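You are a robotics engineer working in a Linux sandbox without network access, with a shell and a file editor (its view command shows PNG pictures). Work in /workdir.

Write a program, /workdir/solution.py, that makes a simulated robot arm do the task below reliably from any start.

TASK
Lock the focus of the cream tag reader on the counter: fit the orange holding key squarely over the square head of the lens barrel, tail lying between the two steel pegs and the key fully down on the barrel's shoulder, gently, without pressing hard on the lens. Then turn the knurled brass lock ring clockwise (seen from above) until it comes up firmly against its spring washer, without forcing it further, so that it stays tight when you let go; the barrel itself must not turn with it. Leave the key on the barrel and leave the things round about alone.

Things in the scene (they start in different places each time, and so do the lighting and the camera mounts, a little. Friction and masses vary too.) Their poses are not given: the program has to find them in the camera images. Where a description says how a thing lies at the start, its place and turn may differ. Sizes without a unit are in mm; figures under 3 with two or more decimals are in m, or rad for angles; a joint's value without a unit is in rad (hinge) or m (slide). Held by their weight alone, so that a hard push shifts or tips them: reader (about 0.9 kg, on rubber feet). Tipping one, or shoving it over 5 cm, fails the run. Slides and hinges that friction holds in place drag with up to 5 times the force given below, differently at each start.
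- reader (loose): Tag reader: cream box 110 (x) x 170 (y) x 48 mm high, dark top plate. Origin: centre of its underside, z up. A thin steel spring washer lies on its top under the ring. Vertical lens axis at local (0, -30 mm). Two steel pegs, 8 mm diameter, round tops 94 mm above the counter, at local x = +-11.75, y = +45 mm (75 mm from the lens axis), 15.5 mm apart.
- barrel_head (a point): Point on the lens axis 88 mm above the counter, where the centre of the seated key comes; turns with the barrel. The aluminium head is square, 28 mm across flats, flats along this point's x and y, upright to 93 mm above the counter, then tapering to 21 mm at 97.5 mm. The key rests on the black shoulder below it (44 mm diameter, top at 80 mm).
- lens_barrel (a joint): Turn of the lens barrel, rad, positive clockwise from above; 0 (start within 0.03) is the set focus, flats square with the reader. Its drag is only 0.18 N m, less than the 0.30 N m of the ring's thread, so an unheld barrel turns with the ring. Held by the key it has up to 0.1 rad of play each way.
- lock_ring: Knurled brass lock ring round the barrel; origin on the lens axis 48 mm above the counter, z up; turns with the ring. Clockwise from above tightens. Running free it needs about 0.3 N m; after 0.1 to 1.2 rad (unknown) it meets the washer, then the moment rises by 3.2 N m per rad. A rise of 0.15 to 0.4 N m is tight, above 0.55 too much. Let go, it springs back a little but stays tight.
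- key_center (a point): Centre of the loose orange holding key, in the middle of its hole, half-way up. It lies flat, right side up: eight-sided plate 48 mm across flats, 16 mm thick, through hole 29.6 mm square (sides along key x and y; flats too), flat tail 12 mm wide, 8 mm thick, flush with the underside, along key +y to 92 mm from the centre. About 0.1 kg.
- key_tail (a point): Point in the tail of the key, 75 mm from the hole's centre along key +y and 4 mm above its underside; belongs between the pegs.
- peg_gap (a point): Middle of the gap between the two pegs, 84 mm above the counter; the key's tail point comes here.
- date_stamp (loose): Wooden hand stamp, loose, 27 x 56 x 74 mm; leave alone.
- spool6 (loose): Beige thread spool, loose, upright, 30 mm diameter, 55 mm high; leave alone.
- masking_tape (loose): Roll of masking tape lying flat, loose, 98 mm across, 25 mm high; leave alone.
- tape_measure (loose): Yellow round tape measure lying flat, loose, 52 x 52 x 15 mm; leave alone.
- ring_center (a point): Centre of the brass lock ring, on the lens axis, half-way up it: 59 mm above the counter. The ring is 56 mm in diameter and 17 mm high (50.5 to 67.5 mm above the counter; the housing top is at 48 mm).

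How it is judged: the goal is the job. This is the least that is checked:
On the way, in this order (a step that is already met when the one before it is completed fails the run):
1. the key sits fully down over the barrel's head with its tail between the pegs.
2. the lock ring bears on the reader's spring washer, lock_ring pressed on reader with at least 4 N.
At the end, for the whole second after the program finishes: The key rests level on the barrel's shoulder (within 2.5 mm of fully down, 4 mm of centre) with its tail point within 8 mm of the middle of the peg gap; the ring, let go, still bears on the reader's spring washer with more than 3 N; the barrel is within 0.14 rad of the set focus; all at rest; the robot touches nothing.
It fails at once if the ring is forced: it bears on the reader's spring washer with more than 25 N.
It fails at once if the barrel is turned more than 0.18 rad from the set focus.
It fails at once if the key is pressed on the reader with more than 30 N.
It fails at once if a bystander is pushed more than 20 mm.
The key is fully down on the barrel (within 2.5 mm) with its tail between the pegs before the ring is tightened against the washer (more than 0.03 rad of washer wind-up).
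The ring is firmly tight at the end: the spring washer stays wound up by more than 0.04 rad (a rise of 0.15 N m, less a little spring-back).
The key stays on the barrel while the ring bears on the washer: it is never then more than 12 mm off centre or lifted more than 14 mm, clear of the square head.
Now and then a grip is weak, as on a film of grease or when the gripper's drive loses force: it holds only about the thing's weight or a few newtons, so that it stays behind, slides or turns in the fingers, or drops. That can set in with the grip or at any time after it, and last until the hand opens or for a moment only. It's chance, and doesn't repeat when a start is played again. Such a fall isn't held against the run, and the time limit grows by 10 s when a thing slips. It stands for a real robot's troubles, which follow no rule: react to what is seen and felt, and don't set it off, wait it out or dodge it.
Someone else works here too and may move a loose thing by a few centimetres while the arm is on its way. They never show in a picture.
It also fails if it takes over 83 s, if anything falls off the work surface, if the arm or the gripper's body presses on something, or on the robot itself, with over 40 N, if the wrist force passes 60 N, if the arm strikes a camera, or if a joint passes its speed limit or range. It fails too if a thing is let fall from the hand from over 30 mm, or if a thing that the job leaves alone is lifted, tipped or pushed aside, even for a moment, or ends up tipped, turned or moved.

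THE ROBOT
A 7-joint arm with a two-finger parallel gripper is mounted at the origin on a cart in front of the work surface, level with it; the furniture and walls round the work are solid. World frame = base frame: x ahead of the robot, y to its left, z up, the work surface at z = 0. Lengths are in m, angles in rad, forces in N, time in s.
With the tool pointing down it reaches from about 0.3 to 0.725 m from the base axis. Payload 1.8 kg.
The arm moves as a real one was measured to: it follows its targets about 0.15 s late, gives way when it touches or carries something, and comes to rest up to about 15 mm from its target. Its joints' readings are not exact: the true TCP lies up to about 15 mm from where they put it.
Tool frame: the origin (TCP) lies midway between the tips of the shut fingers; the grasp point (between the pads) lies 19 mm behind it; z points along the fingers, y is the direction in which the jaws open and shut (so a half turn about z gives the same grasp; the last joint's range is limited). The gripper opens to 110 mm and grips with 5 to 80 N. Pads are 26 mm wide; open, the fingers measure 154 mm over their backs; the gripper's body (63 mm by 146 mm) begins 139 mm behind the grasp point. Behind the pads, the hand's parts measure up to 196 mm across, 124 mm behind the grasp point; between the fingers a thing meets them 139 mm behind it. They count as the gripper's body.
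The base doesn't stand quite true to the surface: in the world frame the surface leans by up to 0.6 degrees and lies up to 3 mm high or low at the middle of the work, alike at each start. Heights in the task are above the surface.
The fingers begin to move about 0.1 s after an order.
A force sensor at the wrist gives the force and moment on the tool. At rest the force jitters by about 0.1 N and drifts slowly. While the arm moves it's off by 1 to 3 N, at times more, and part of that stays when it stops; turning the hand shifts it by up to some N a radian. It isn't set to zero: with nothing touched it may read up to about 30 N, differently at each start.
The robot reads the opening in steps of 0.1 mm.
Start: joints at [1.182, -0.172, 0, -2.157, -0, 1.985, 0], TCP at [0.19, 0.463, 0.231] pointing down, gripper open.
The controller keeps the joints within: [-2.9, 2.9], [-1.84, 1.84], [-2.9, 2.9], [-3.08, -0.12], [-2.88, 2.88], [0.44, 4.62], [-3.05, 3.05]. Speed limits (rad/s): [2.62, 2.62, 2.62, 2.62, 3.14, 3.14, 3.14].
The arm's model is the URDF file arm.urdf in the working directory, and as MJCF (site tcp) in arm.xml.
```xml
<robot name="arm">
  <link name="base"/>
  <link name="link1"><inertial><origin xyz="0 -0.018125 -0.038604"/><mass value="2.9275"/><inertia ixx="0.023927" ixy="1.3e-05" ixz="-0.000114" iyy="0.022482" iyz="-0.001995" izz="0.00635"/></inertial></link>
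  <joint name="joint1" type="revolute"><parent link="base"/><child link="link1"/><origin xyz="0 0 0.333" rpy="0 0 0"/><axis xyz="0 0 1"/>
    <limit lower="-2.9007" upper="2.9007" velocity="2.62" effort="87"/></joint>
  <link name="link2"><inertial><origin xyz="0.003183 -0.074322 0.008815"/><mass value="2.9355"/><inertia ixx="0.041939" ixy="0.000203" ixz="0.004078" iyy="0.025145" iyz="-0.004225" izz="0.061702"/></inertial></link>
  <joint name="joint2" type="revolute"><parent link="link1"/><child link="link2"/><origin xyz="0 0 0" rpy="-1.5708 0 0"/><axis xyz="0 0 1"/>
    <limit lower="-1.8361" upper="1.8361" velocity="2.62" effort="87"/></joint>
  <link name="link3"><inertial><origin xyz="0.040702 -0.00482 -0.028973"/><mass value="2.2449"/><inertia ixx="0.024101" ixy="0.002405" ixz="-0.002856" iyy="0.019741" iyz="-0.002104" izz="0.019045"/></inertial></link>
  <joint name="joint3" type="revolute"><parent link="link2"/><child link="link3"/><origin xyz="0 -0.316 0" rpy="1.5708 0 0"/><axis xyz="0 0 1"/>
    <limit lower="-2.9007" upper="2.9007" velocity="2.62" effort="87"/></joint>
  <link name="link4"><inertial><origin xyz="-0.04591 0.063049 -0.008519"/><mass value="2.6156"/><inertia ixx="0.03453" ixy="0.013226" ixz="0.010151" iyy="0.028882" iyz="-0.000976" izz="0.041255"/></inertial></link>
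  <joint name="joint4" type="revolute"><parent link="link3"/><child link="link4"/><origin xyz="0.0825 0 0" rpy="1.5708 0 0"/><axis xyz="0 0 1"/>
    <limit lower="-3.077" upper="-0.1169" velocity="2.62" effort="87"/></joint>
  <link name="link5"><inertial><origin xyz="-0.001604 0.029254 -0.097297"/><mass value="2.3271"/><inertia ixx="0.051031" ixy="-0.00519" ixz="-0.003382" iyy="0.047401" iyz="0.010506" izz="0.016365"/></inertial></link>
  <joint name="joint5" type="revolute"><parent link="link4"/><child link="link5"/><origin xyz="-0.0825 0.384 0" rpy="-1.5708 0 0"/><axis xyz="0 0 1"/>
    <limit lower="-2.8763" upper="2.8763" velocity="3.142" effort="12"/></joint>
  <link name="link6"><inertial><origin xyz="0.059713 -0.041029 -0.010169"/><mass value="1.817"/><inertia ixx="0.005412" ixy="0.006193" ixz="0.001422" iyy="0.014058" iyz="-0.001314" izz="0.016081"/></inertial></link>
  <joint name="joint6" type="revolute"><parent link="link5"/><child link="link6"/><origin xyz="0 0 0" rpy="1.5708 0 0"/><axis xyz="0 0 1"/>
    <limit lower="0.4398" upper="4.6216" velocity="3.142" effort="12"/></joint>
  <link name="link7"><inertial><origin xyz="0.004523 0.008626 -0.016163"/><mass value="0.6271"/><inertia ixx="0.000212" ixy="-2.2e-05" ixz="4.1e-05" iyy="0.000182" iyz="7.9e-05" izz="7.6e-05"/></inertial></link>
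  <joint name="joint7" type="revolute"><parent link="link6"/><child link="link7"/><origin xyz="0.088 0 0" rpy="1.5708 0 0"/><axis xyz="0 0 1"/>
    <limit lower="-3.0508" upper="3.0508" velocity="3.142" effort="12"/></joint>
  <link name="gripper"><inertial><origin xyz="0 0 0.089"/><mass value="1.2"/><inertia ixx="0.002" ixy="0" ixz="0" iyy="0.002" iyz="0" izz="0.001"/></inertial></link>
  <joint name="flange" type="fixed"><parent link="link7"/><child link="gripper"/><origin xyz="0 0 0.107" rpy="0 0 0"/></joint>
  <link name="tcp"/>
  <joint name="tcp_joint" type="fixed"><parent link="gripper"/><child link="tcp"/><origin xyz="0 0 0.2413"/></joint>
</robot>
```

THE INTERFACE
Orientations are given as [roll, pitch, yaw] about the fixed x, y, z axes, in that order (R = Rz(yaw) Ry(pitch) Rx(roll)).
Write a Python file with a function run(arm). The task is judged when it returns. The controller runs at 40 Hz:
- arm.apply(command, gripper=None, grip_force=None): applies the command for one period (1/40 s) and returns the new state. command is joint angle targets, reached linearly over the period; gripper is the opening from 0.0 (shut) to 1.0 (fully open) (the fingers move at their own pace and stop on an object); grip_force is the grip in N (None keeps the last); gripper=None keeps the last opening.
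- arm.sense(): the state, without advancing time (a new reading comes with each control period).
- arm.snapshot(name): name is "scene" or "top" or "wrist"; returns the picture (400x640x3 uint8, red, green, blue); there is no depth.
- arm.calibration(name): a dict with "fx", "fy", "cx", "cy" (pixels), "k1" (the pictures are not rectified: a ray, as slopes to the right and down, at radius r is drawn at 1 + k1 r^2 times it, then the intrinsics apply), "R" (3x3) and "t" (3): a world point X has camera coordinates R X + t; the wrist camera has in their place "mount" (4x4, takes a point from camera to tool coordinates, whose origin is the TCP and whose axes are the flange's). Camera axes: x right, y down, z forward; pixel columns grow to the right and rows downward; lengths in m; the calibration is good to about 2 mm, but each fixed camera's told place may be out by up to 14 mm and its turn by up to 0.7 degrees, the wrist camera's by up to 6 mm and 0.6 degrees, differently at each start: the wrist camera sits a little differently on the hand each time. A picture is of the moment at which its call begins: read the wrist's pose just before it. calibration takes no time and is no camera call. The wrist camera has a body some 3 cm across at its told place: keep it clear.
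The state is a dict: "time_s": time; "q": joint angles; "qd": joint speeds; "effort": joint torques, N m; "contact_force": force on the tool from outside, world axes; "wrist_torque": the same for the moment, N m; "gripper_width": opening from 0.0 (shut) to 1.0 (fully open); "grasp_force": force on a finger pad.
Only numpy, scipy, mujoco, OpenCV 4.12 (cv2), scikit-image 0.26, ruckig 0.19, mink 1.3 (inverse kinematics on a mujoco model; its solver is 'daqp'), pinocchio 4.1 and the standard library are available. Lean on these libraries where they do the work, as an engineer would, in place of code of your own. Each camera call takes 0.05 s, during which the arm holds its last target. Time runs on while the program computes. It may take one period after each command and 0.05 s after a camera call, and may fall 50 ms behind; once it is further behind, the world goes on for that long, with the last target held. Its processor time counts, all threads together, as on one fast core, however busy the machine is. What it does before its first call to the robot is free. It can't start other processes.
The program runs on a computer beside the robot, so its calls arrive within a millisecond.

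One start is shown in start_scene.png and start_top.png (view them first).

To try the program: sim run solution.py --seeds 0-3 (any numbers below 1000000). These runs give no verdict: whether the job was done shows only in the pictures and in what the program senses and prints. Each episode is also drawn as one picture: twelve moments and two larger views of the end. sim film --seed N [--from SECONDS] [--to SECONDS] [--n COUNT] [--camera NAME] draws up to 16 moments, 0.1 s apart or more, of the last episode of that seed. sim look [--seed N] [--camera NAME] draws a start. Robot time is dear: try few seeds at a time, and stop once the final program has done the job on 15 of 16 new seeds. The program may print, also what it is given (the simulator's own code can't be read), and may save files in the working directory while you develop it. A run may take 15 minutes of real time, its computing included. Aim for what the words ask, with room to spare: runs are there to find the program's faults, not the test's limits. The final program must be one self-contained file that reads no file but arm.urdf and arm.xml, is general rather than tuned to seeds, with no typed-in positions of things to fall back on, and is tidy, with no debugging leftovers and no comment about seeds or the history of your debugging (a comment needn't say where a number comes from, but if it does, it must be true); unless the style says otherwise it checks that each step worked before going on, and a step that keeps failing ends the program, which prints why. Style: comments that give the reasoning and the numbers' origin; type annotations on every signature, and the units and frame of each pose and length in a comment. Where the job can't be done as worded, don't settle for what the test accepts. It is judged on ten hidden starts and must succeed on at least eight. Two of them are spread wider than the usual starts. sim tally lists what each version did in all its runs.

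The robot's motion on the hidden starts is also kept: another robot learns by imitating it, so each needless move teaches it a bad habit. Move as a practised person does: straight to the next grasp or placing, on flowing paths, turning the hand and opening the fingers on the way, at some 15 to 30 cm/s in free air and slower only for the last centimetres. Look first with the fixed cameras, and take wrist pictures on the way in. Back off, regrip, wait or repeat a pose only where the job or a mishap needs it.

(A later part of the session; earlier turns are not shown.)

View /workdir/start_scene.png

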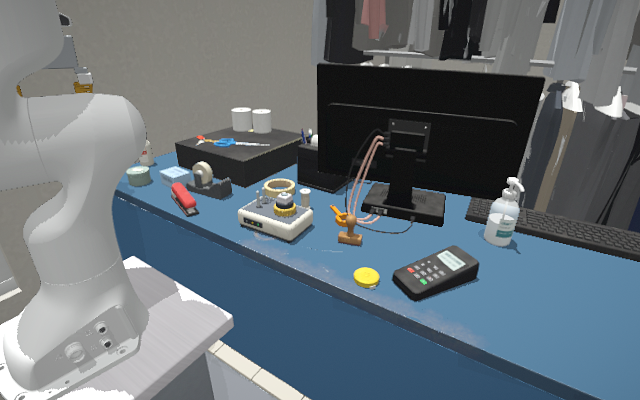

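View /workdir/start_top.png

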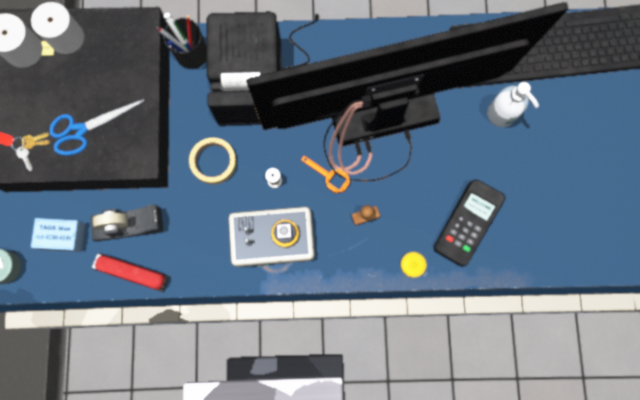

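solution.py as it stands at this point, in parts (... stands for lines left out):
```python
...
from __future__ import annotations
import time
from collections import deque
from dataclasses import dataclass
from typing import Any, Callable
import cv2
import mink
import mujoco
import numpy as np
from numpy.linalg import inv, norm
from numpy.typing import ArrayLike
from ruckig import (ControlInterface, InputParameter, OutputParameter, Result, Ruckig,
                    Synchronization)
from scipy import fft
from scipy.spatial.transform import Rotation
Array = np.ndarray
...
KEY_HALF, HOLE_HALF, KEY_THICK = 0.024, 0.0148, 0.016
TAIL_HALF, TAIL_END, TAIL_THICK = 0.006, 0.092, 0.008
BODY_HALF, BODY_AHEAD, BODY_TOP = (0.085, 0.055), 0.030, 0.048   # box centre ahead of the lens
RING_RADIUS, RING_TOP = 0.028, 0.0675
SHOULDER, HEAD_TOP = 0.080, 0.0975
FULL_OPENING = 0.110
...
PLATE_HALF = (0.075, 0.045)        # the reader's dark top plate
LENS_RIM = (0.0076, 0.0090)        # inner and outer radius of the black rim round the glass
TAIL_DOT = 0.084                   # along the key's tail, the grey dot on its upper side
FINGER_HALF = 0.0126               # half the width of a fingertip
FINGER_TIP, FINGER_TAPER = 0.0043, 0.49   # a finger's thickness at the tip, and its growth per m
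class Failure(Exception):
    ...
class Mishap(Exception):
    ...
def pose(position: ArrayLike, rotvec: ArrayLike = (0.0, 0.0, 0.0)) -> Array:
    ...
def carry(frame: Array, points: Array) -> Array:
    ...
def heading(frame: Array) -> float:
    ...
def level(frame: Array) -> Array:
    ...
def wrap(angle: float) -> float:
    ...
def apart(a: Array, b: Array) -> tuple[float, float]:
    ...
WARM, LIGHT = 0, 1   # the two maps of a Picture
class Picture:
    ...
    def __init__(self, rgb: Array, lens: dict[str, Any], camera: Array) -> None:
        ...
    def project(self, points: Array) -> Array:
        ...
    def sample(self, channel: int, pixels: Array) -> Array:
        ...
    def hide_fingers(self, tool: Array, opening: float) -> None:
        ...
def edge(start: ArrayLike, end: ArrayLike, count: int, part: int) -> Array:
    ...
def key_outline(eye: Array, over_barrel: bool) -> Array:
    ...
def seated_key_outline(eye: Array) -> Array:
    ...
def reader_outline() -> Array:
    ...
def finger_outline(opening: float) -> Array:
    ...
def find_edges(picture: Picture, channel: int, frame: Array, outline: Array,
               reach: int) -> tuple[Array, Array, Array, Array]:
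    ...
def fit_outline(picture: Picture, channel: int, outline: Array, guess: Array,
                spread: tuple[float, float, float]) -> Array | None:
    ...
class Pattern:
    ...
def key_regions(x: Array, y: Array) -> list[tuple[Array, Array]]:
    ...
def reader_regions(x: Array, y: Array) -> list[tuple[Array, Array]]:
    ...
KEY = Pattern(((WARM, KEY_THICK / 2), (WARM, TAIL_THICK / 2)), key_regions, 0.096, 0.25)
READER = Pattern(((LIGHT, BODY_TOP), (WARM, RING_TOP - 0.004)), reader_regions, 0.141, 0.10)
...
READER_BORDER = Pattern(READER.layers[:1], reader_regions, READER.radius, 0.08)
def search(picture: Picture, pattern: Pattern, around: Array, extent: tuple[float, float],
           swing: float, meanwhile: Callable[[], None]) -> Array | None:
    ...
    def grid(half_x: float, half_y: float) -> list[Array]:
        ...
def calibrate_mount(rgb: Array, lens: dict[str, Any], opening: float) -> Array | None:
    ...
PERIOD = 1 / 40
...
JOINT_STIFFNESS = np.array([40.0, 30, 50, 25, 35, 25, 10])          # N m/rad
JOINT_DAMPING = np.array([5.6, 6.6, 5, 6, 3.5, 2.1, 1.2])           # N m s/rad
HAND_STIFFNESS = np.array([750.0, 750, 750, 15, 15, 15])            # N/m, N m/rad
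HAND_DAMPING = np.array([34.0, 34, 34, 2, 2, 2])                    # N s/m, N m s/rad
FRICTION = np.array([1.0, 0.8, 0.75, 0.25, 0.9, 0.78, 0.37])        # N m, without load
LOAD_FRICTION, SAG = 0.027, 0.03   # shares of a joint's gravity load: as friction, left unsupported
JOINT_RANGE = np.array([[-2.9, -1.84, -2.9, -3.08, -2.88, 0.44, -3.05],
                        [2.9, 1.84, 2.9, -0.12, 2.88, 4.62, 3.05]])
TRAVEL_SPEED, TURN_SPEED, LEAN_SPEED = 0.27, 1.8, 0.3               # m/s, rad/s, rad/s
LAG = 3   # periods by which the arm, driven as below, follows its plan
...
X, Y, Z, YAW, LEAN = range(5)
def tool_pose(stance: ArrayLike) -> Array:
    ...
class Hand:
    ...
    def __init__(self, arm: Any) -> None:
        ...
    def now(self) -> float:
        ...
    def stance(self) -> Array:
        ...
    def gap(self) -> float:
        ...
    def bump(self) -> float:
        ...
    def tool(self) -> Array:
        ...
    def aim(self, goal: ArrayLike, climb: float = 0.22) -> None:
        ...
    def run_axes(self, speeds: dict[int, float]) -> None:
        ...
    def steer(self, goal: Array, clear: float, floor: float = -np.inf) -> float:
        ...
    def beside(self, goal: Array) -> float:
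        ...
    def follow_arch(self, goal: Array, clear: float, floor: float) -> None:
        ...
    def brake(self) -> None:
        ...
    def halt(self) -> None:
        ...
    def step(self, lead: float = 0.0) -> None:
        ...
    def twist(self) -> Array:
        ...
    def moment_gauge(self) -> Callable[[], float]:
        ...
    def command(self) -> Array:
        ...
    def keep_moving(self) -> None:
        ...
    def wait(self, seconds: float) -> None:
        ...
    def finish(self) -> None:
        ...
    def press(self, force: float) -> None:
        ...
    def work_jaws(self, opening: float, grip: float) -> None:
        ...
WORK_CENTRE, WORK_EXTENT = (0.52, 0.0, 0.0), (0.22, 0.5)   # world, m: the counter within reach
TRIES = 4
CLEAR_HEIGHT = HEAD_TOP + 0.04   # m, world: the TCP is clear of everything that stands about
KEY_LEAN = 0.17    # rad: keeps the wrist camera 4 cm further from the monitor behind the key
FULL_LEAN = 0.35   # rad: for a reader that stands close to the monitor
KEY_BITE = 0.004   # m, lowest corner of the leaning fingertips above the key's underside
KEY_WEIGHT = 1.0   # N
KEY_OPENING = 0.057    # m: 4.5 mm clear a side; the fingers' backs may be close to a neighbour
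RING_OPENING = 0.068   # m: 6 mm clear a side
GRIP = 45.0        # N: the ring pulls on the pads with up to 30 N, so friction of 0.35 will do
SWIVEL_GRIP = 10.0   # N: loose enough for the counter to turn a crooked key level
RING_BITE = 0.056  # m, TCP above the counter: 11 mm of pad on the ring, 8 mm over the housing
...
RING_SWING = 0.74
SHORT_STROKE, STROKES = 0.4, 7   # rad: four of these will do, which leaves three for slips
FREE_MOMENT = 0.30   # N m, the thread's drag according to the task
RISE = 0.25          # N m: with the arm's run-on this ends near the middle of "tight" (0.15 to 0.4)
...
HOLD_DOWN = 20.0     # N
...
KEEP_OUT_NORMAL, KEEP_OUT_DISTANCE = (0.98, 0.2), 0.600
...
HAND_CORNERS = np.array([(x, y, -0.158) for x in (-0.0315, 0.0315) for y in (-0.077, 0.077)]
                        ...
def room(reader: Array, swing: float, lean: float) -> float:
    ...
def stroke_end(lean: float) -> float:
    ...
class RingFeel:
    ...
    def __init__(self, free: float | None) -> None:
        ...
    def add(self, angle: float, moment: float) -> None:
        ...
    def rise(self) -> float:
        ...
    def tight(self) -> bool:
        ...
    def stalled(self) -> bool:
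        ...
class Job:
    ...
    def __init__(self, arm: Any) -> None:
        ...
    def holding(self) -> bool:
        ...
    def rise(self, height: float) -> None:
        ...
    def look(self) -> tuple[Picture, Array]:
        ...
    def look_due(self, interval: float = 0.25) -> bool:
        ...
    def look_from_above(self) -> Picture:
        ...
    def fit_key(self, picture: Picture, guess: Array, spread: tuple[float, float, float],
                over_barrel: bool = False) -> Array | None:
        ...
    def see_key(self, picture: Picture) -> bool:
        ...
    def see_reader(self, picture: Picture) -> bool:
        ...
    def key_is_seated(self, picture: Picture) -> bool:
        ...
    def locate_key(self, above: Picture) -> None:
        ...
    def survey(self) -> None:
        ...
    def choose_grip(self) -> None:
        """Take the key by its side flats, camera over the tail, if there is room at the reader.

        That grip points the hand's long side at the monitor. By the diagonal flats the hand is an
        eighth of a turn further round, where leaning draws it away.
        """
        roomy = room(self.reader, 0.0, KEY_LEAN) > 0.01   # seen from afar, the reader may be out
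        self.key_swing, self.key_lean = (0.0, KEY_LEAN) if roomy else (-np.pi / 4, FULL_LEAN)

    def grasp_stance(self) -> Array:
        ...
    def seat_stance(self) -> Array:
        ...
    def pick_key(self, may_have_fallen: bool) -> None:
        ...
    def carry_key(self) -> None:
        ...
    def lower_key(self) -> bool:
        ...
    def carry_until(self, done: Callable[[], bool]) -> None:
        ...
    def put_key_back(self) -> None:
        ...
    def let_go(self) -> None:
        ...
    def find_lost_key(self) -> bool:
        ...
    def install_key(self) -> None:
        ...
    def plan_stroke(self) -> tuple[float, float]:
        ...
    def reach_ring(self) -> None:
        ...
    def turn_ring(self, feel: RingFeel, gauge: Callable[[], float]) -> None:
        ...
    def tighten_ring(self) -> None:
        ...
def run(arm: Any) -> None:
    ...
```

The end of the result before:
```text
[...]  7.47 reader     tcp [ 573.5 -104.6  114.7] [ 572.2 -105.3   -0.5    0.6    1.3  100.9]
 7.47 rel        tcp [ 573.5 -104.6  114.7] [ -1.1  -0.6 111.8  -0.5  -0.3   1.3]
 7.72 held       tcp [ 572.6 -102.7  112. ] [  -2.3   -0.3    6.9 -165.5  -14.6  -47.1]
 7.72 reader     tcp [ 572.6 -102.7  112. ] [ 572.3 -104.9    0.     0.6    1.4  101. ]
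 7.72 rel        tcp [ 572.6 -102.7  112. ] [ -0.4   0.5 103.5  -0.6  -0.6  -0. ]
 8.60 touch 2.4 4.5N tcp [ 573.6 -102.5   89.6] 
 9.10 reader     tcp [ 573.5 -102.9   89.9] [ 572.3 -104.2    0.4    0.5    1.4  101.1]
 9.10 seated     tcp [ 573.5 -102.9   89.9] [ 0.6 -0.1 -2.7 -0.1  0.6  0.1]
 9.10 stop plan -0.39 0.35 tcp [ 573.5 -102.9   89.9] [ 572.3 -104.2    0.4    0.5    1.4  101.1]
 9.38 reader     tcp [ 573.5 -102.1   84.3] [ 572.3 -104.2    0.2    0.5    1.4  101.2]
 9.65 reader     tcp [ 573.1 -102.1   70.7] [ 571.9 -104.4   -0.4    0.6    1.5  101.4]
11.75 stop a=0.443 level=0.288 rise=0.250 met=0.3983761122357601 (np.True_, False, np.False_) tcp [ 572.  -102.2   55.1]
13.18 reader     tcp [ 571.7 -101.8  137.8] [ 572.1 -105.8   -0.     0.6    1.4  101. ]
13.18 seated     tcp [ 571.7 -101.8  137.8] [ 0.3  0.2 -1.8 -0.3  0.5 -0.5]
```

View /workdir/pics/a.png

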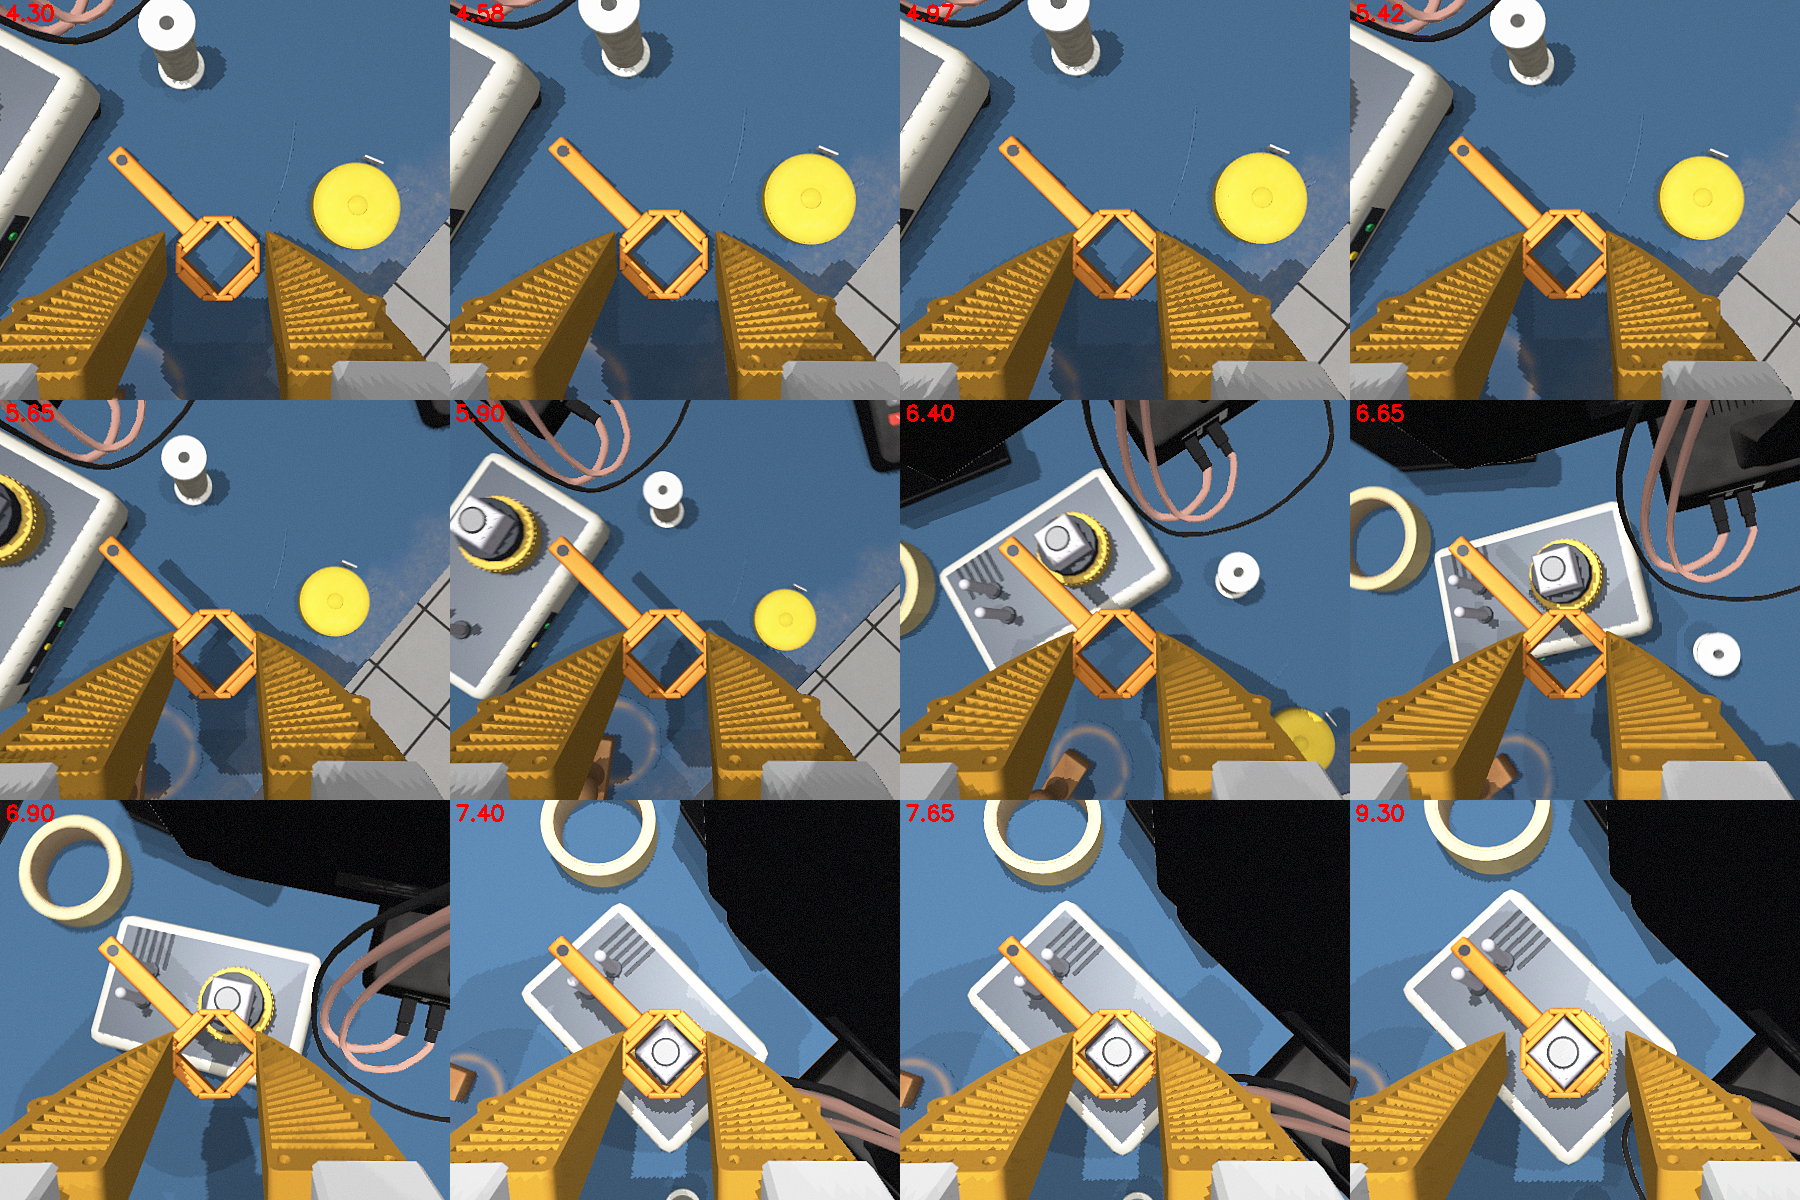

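```bash
cd /workdir && sed -i 's/roomy = room(self.reader, 0.0, KEY_LEAN) > 0.01   # seen from afar, the reader may be out/roomy = room(self.reader, 0.0, KEY_LEAN) > 0.015   # the reader is only seen from afar yet/' dev/task.py && cat dev/vis.py dev/mot.py dev/task.py | grep -v 'DBG(' > solution.py; awk 'length>100{print FNR": "$0}' solution.py; grep -n 'roomy =' solution.py; sed -n '/^WORK_CENTRE/,/^class RingFeel/p' solution.py; sim run solution.py --seeds 1004-1009
```

```text
817:        roomy = room(self.reader, 0.0, KEY_LEAN) > 0.015   # the reader is only seen from afar yet
WORK_CENTRE, WORK_EXTENT = (0.52, 0.0, 0.0), (0.22, 0.5)   # world, m: the counter within reach
TRIES = 4
CLEAR_HEIGHT = HEAD_TOP + 0.04   # m, world: the TCP is clear of everything that stands about
KEY_LEAN = 0.17    # rad: keeps the wrist camera 4 cm further from the monitor behind the key
FULL_LEAN = 0.35   # rad: for a reader that stands close to the monitor
KEY_BITE = 0.004   # m, lowest corner of the leaning fingertips above the key's underside
KEY_WEIGHT = 1.0   # N
KEY_OPENING = 0.057    # m: 4.5 mm clear a side; the fingers' backs may be close to a neighbour
RING_OPENING = 0.068   # m: 6 mm clear a side
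GRIP = 45.0        # N: the ring pulls on the pads with up to 30 N, so friction of 0.35 will do
SWIVEL_GRIP = 10.0   # N: loose enough for the counter to turn a crooked key level
RING_BITE = 0.056  # m, TCP above the counter: 11 mm of pad on the ring, 8 mm over the housing
# A pad on the ring meets the key's tail 0.89 rad either side of square-on. This swing stays 4 mm
# short of that, and one stroke covers the longest free run (1.2 rad) plus the wind-up.
RING_SWING = 0.74
SHORT_STROKE, STROKES = 0.4, 7   # rad: four of these will do, which leaves three for slips
FREE_MOMENT = 0.30   # N m, the thread's drag according to the task
RISE = 0.25          # N m: with the arm's run-on this ends near the middle of "tight" (0.15 to 0.4)
# Under its own weight the reader spins on its feet at some 0.38 N m, before the ring is tight.
# Bearing down on the ring, rather than on key or lens, triples the load on the feet.
HOLD_DOWN = 20.0     # N
# The monitor is fixed furniture. The hand keeps out of the space beyond this upright plane, whose
# direction was triangulated with the fixed cameras and which lies 8 mm short of where the hand
# touches the monitor. World frame: unit normal in x, y, and distance from the base axis (m).
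KEEP_OUT_NORMAL, KEEP_OUT_DISTANCE = (0.98, 0.2), 0.600
# Tool frame, m: lower corners of the gripper's body (as wide as its parts are with the jaws at
# RING_OPENING), and the wrist camera's outer corners.
HAND_CORNERS = np.array([(x, y, -0.158) for x in (-0.0315, 0.0315) for y in (-0.077, 0.077)]
                        + [(0.099, y, -0.222) for y in (0.004, 0.034)])


def room(reader: Array, swing: float, lean: float) -> float:
    """How far (m) the hand stays from the keep-out plane when it is over the lens.

    `reader` is a world pose; the hand is turned by `swing` from square-on and has `lean` (rad).
    """
    corners = carry(tool_pose((*reader[:3, 3], heading(reader) + swing, lean)), HAND_CORNERS)
    return KEEP_OUT_DISTANCE - float(np.max(corners[:, :2] @ KEEP_OUT_NORMAL))


def stroke_end(lean: float) -> float:
    """The swing (rad) at which a stroke ends. Leaning draws the pads back from the key's tail."""
    return -RING_SWING - 0.6 * lean


class RingFeel:
seed 1004: ran (17.55 s)
  peaks (forces smoothed over 0.04 s; joint_speed as a share of its limit): {'wrist_N': 21.6, 'joint_speed': 0.5}; upsets: ['holding_key was moved 32 mm at 2.9 s']
  printed:
    11.9 s: the ring is not tight yet, taking a fresh grip
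    Done: the key is seated and the ring is tight.
seed 1005: ran (15.77 s)
  peaks (forces smoothed over 0.04 s; joint_speed as a share of its limit): {'wrist_N': 17.09, 'joint_speed': 0.64}
  printed:
    Done: the key is seated and the ring is tight.
seed 1006: ran (15.0 s)
  peaks (forces smoothed over 0.04 s; joint_speed as a share of its limit): {'wrist_N': 24.16, 'joint_speed': 0.42}; upsets: ['holding_key was moved 27 mm at 2.6 s']
  printed:
    Done: the key is seated and the ring is tight.
seed 1007: ran (15.62 s)
  peaks (forces smoothed over 0.04 s; joint_speed as a share of its limit): {'wrist_N': 24.26, 'joint_speed': 0.6}; upsets: ['holding_key was moved 19 mm at 2.7 s']
  printed:
    Done: the key is seated and the ring is tight.
seed 1008: ran (15.42 s)
  peaks (forces smoothed over 0.04 s; joint_speed as a share of its limit): {'wrist_N': 19.37, 'joint_speed': 0.72}; upsets: ['holding_key was moved 19 mm at 2.6 s']
  printed:
    Done: the key is seated and the ring is tight.
seed 1009: ran (15.57 s)
  peaks (forces smoothed over 0.04 s; joint_speed as a share of its limit): {'wrist_N': 24.55, 'joint_speed': 0.57}; upsets: ['holding_key was moved 32 mm at 2.6 s']
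  printed:
    Done: the key is seated and the ring is tight.
seed 1004 drawn, picture: /workdir/pics/film_57_1004.png
seed 1005 drawn, picture: /workdir/pics/film_57_1005.png
seed 1006 drawn, picture: /workdir/pics/film_57_1006.png
seed 1007 drawn, picture: /workdir/pics/film_57_1007.png
seed 1008 drawn, picture: /workdir/pics/film_57_1008.png
seed 1009 drawn, picture: /workdir/pics/film_57_1009.png
6 run
```

View /workdir/pics/film_57_1004.png

```bash
cd /workdir && sim run solution.py --seeds 1010-1014
```

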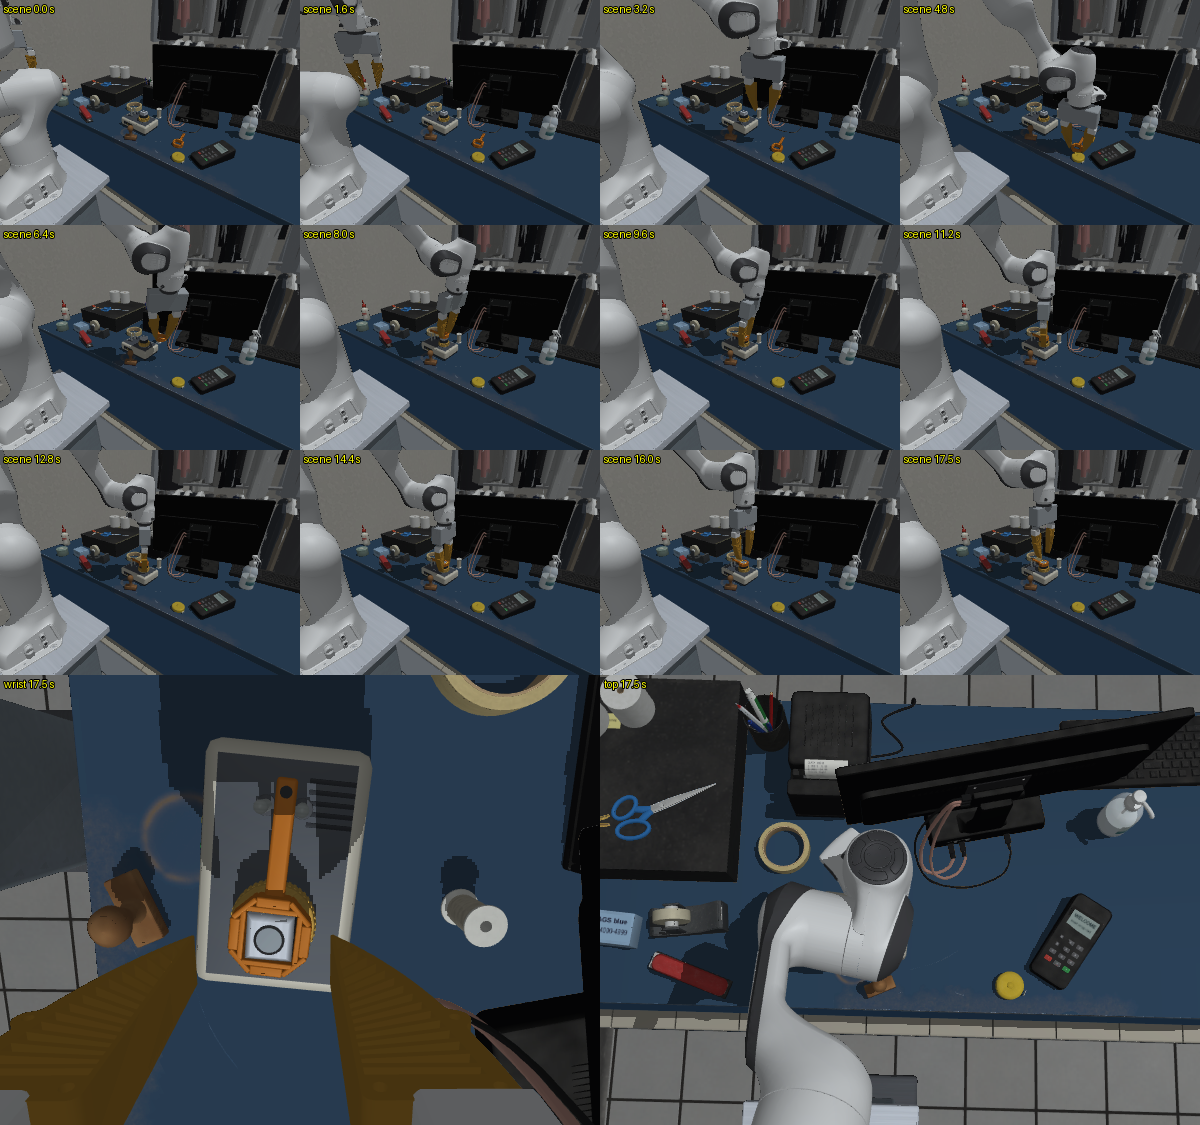

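```text
seed 1010: ran (14.85 s)
  peaks (forces smoothed over 0.04 s; joint_speed as a share of its limit): {'wrist_N': 17.69, 'joint_speed': 0.58}
  printed:
    Done: the key is seated and the ring is tight.
seed 1011: ran (13.92 s)
  peaks (forces smoothed over 0.04 s; joint_speed as a share of its limit): {'wrist_N': 19.9, 'joint_speed': 0.42}; upsets: ['holding_key was moved 32 mm at 2.7 s']
  printed:
    Done: the key is seated and the ring is tight.
seed 1012: ran (15.25 s)
  peaks (forces smoothed over 0.04 s; joint_speed as a share of its limit): {'wrist_N': 18.9, 'joint_speed': 0.63}
  printed:
    Done: the key is seated and the ring is tight.
seed 1013: ran (14.32 s)
  peaks (forces smoothed over 0.04 s; joint_speed as a share of its limit): {'wrist_N': 23.87, 'joint_speed': 0.58}; upsets: ['holding_key was moved 30 mm at 2.5 s']
  printed:
    Done: the key is seated and the ring is tight.
seed 1014: ran (15.92 s)
  peaks (forces smoothed over 0.04 s; joint_speed as a share of its limit): {'wrist_N': 17.5, 'joint_speed': 0.52}
  printed:
    Done: the key is seated and the ring is tight.
seed 1010 drawn, picture: /workdir/pics/film_62_1010.png
seed 1011 drawn, picture: /workdir/pics/film_62_1011.png
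seed 1012 drawn, picture: /workdir/pics/film_62_1012.png
seed 1013 drawn, picture: /workdir/pics/film_62_1013.png
seed 1014 drawn, picture: /workdir/pics/film_62_1014.png
5 run
```

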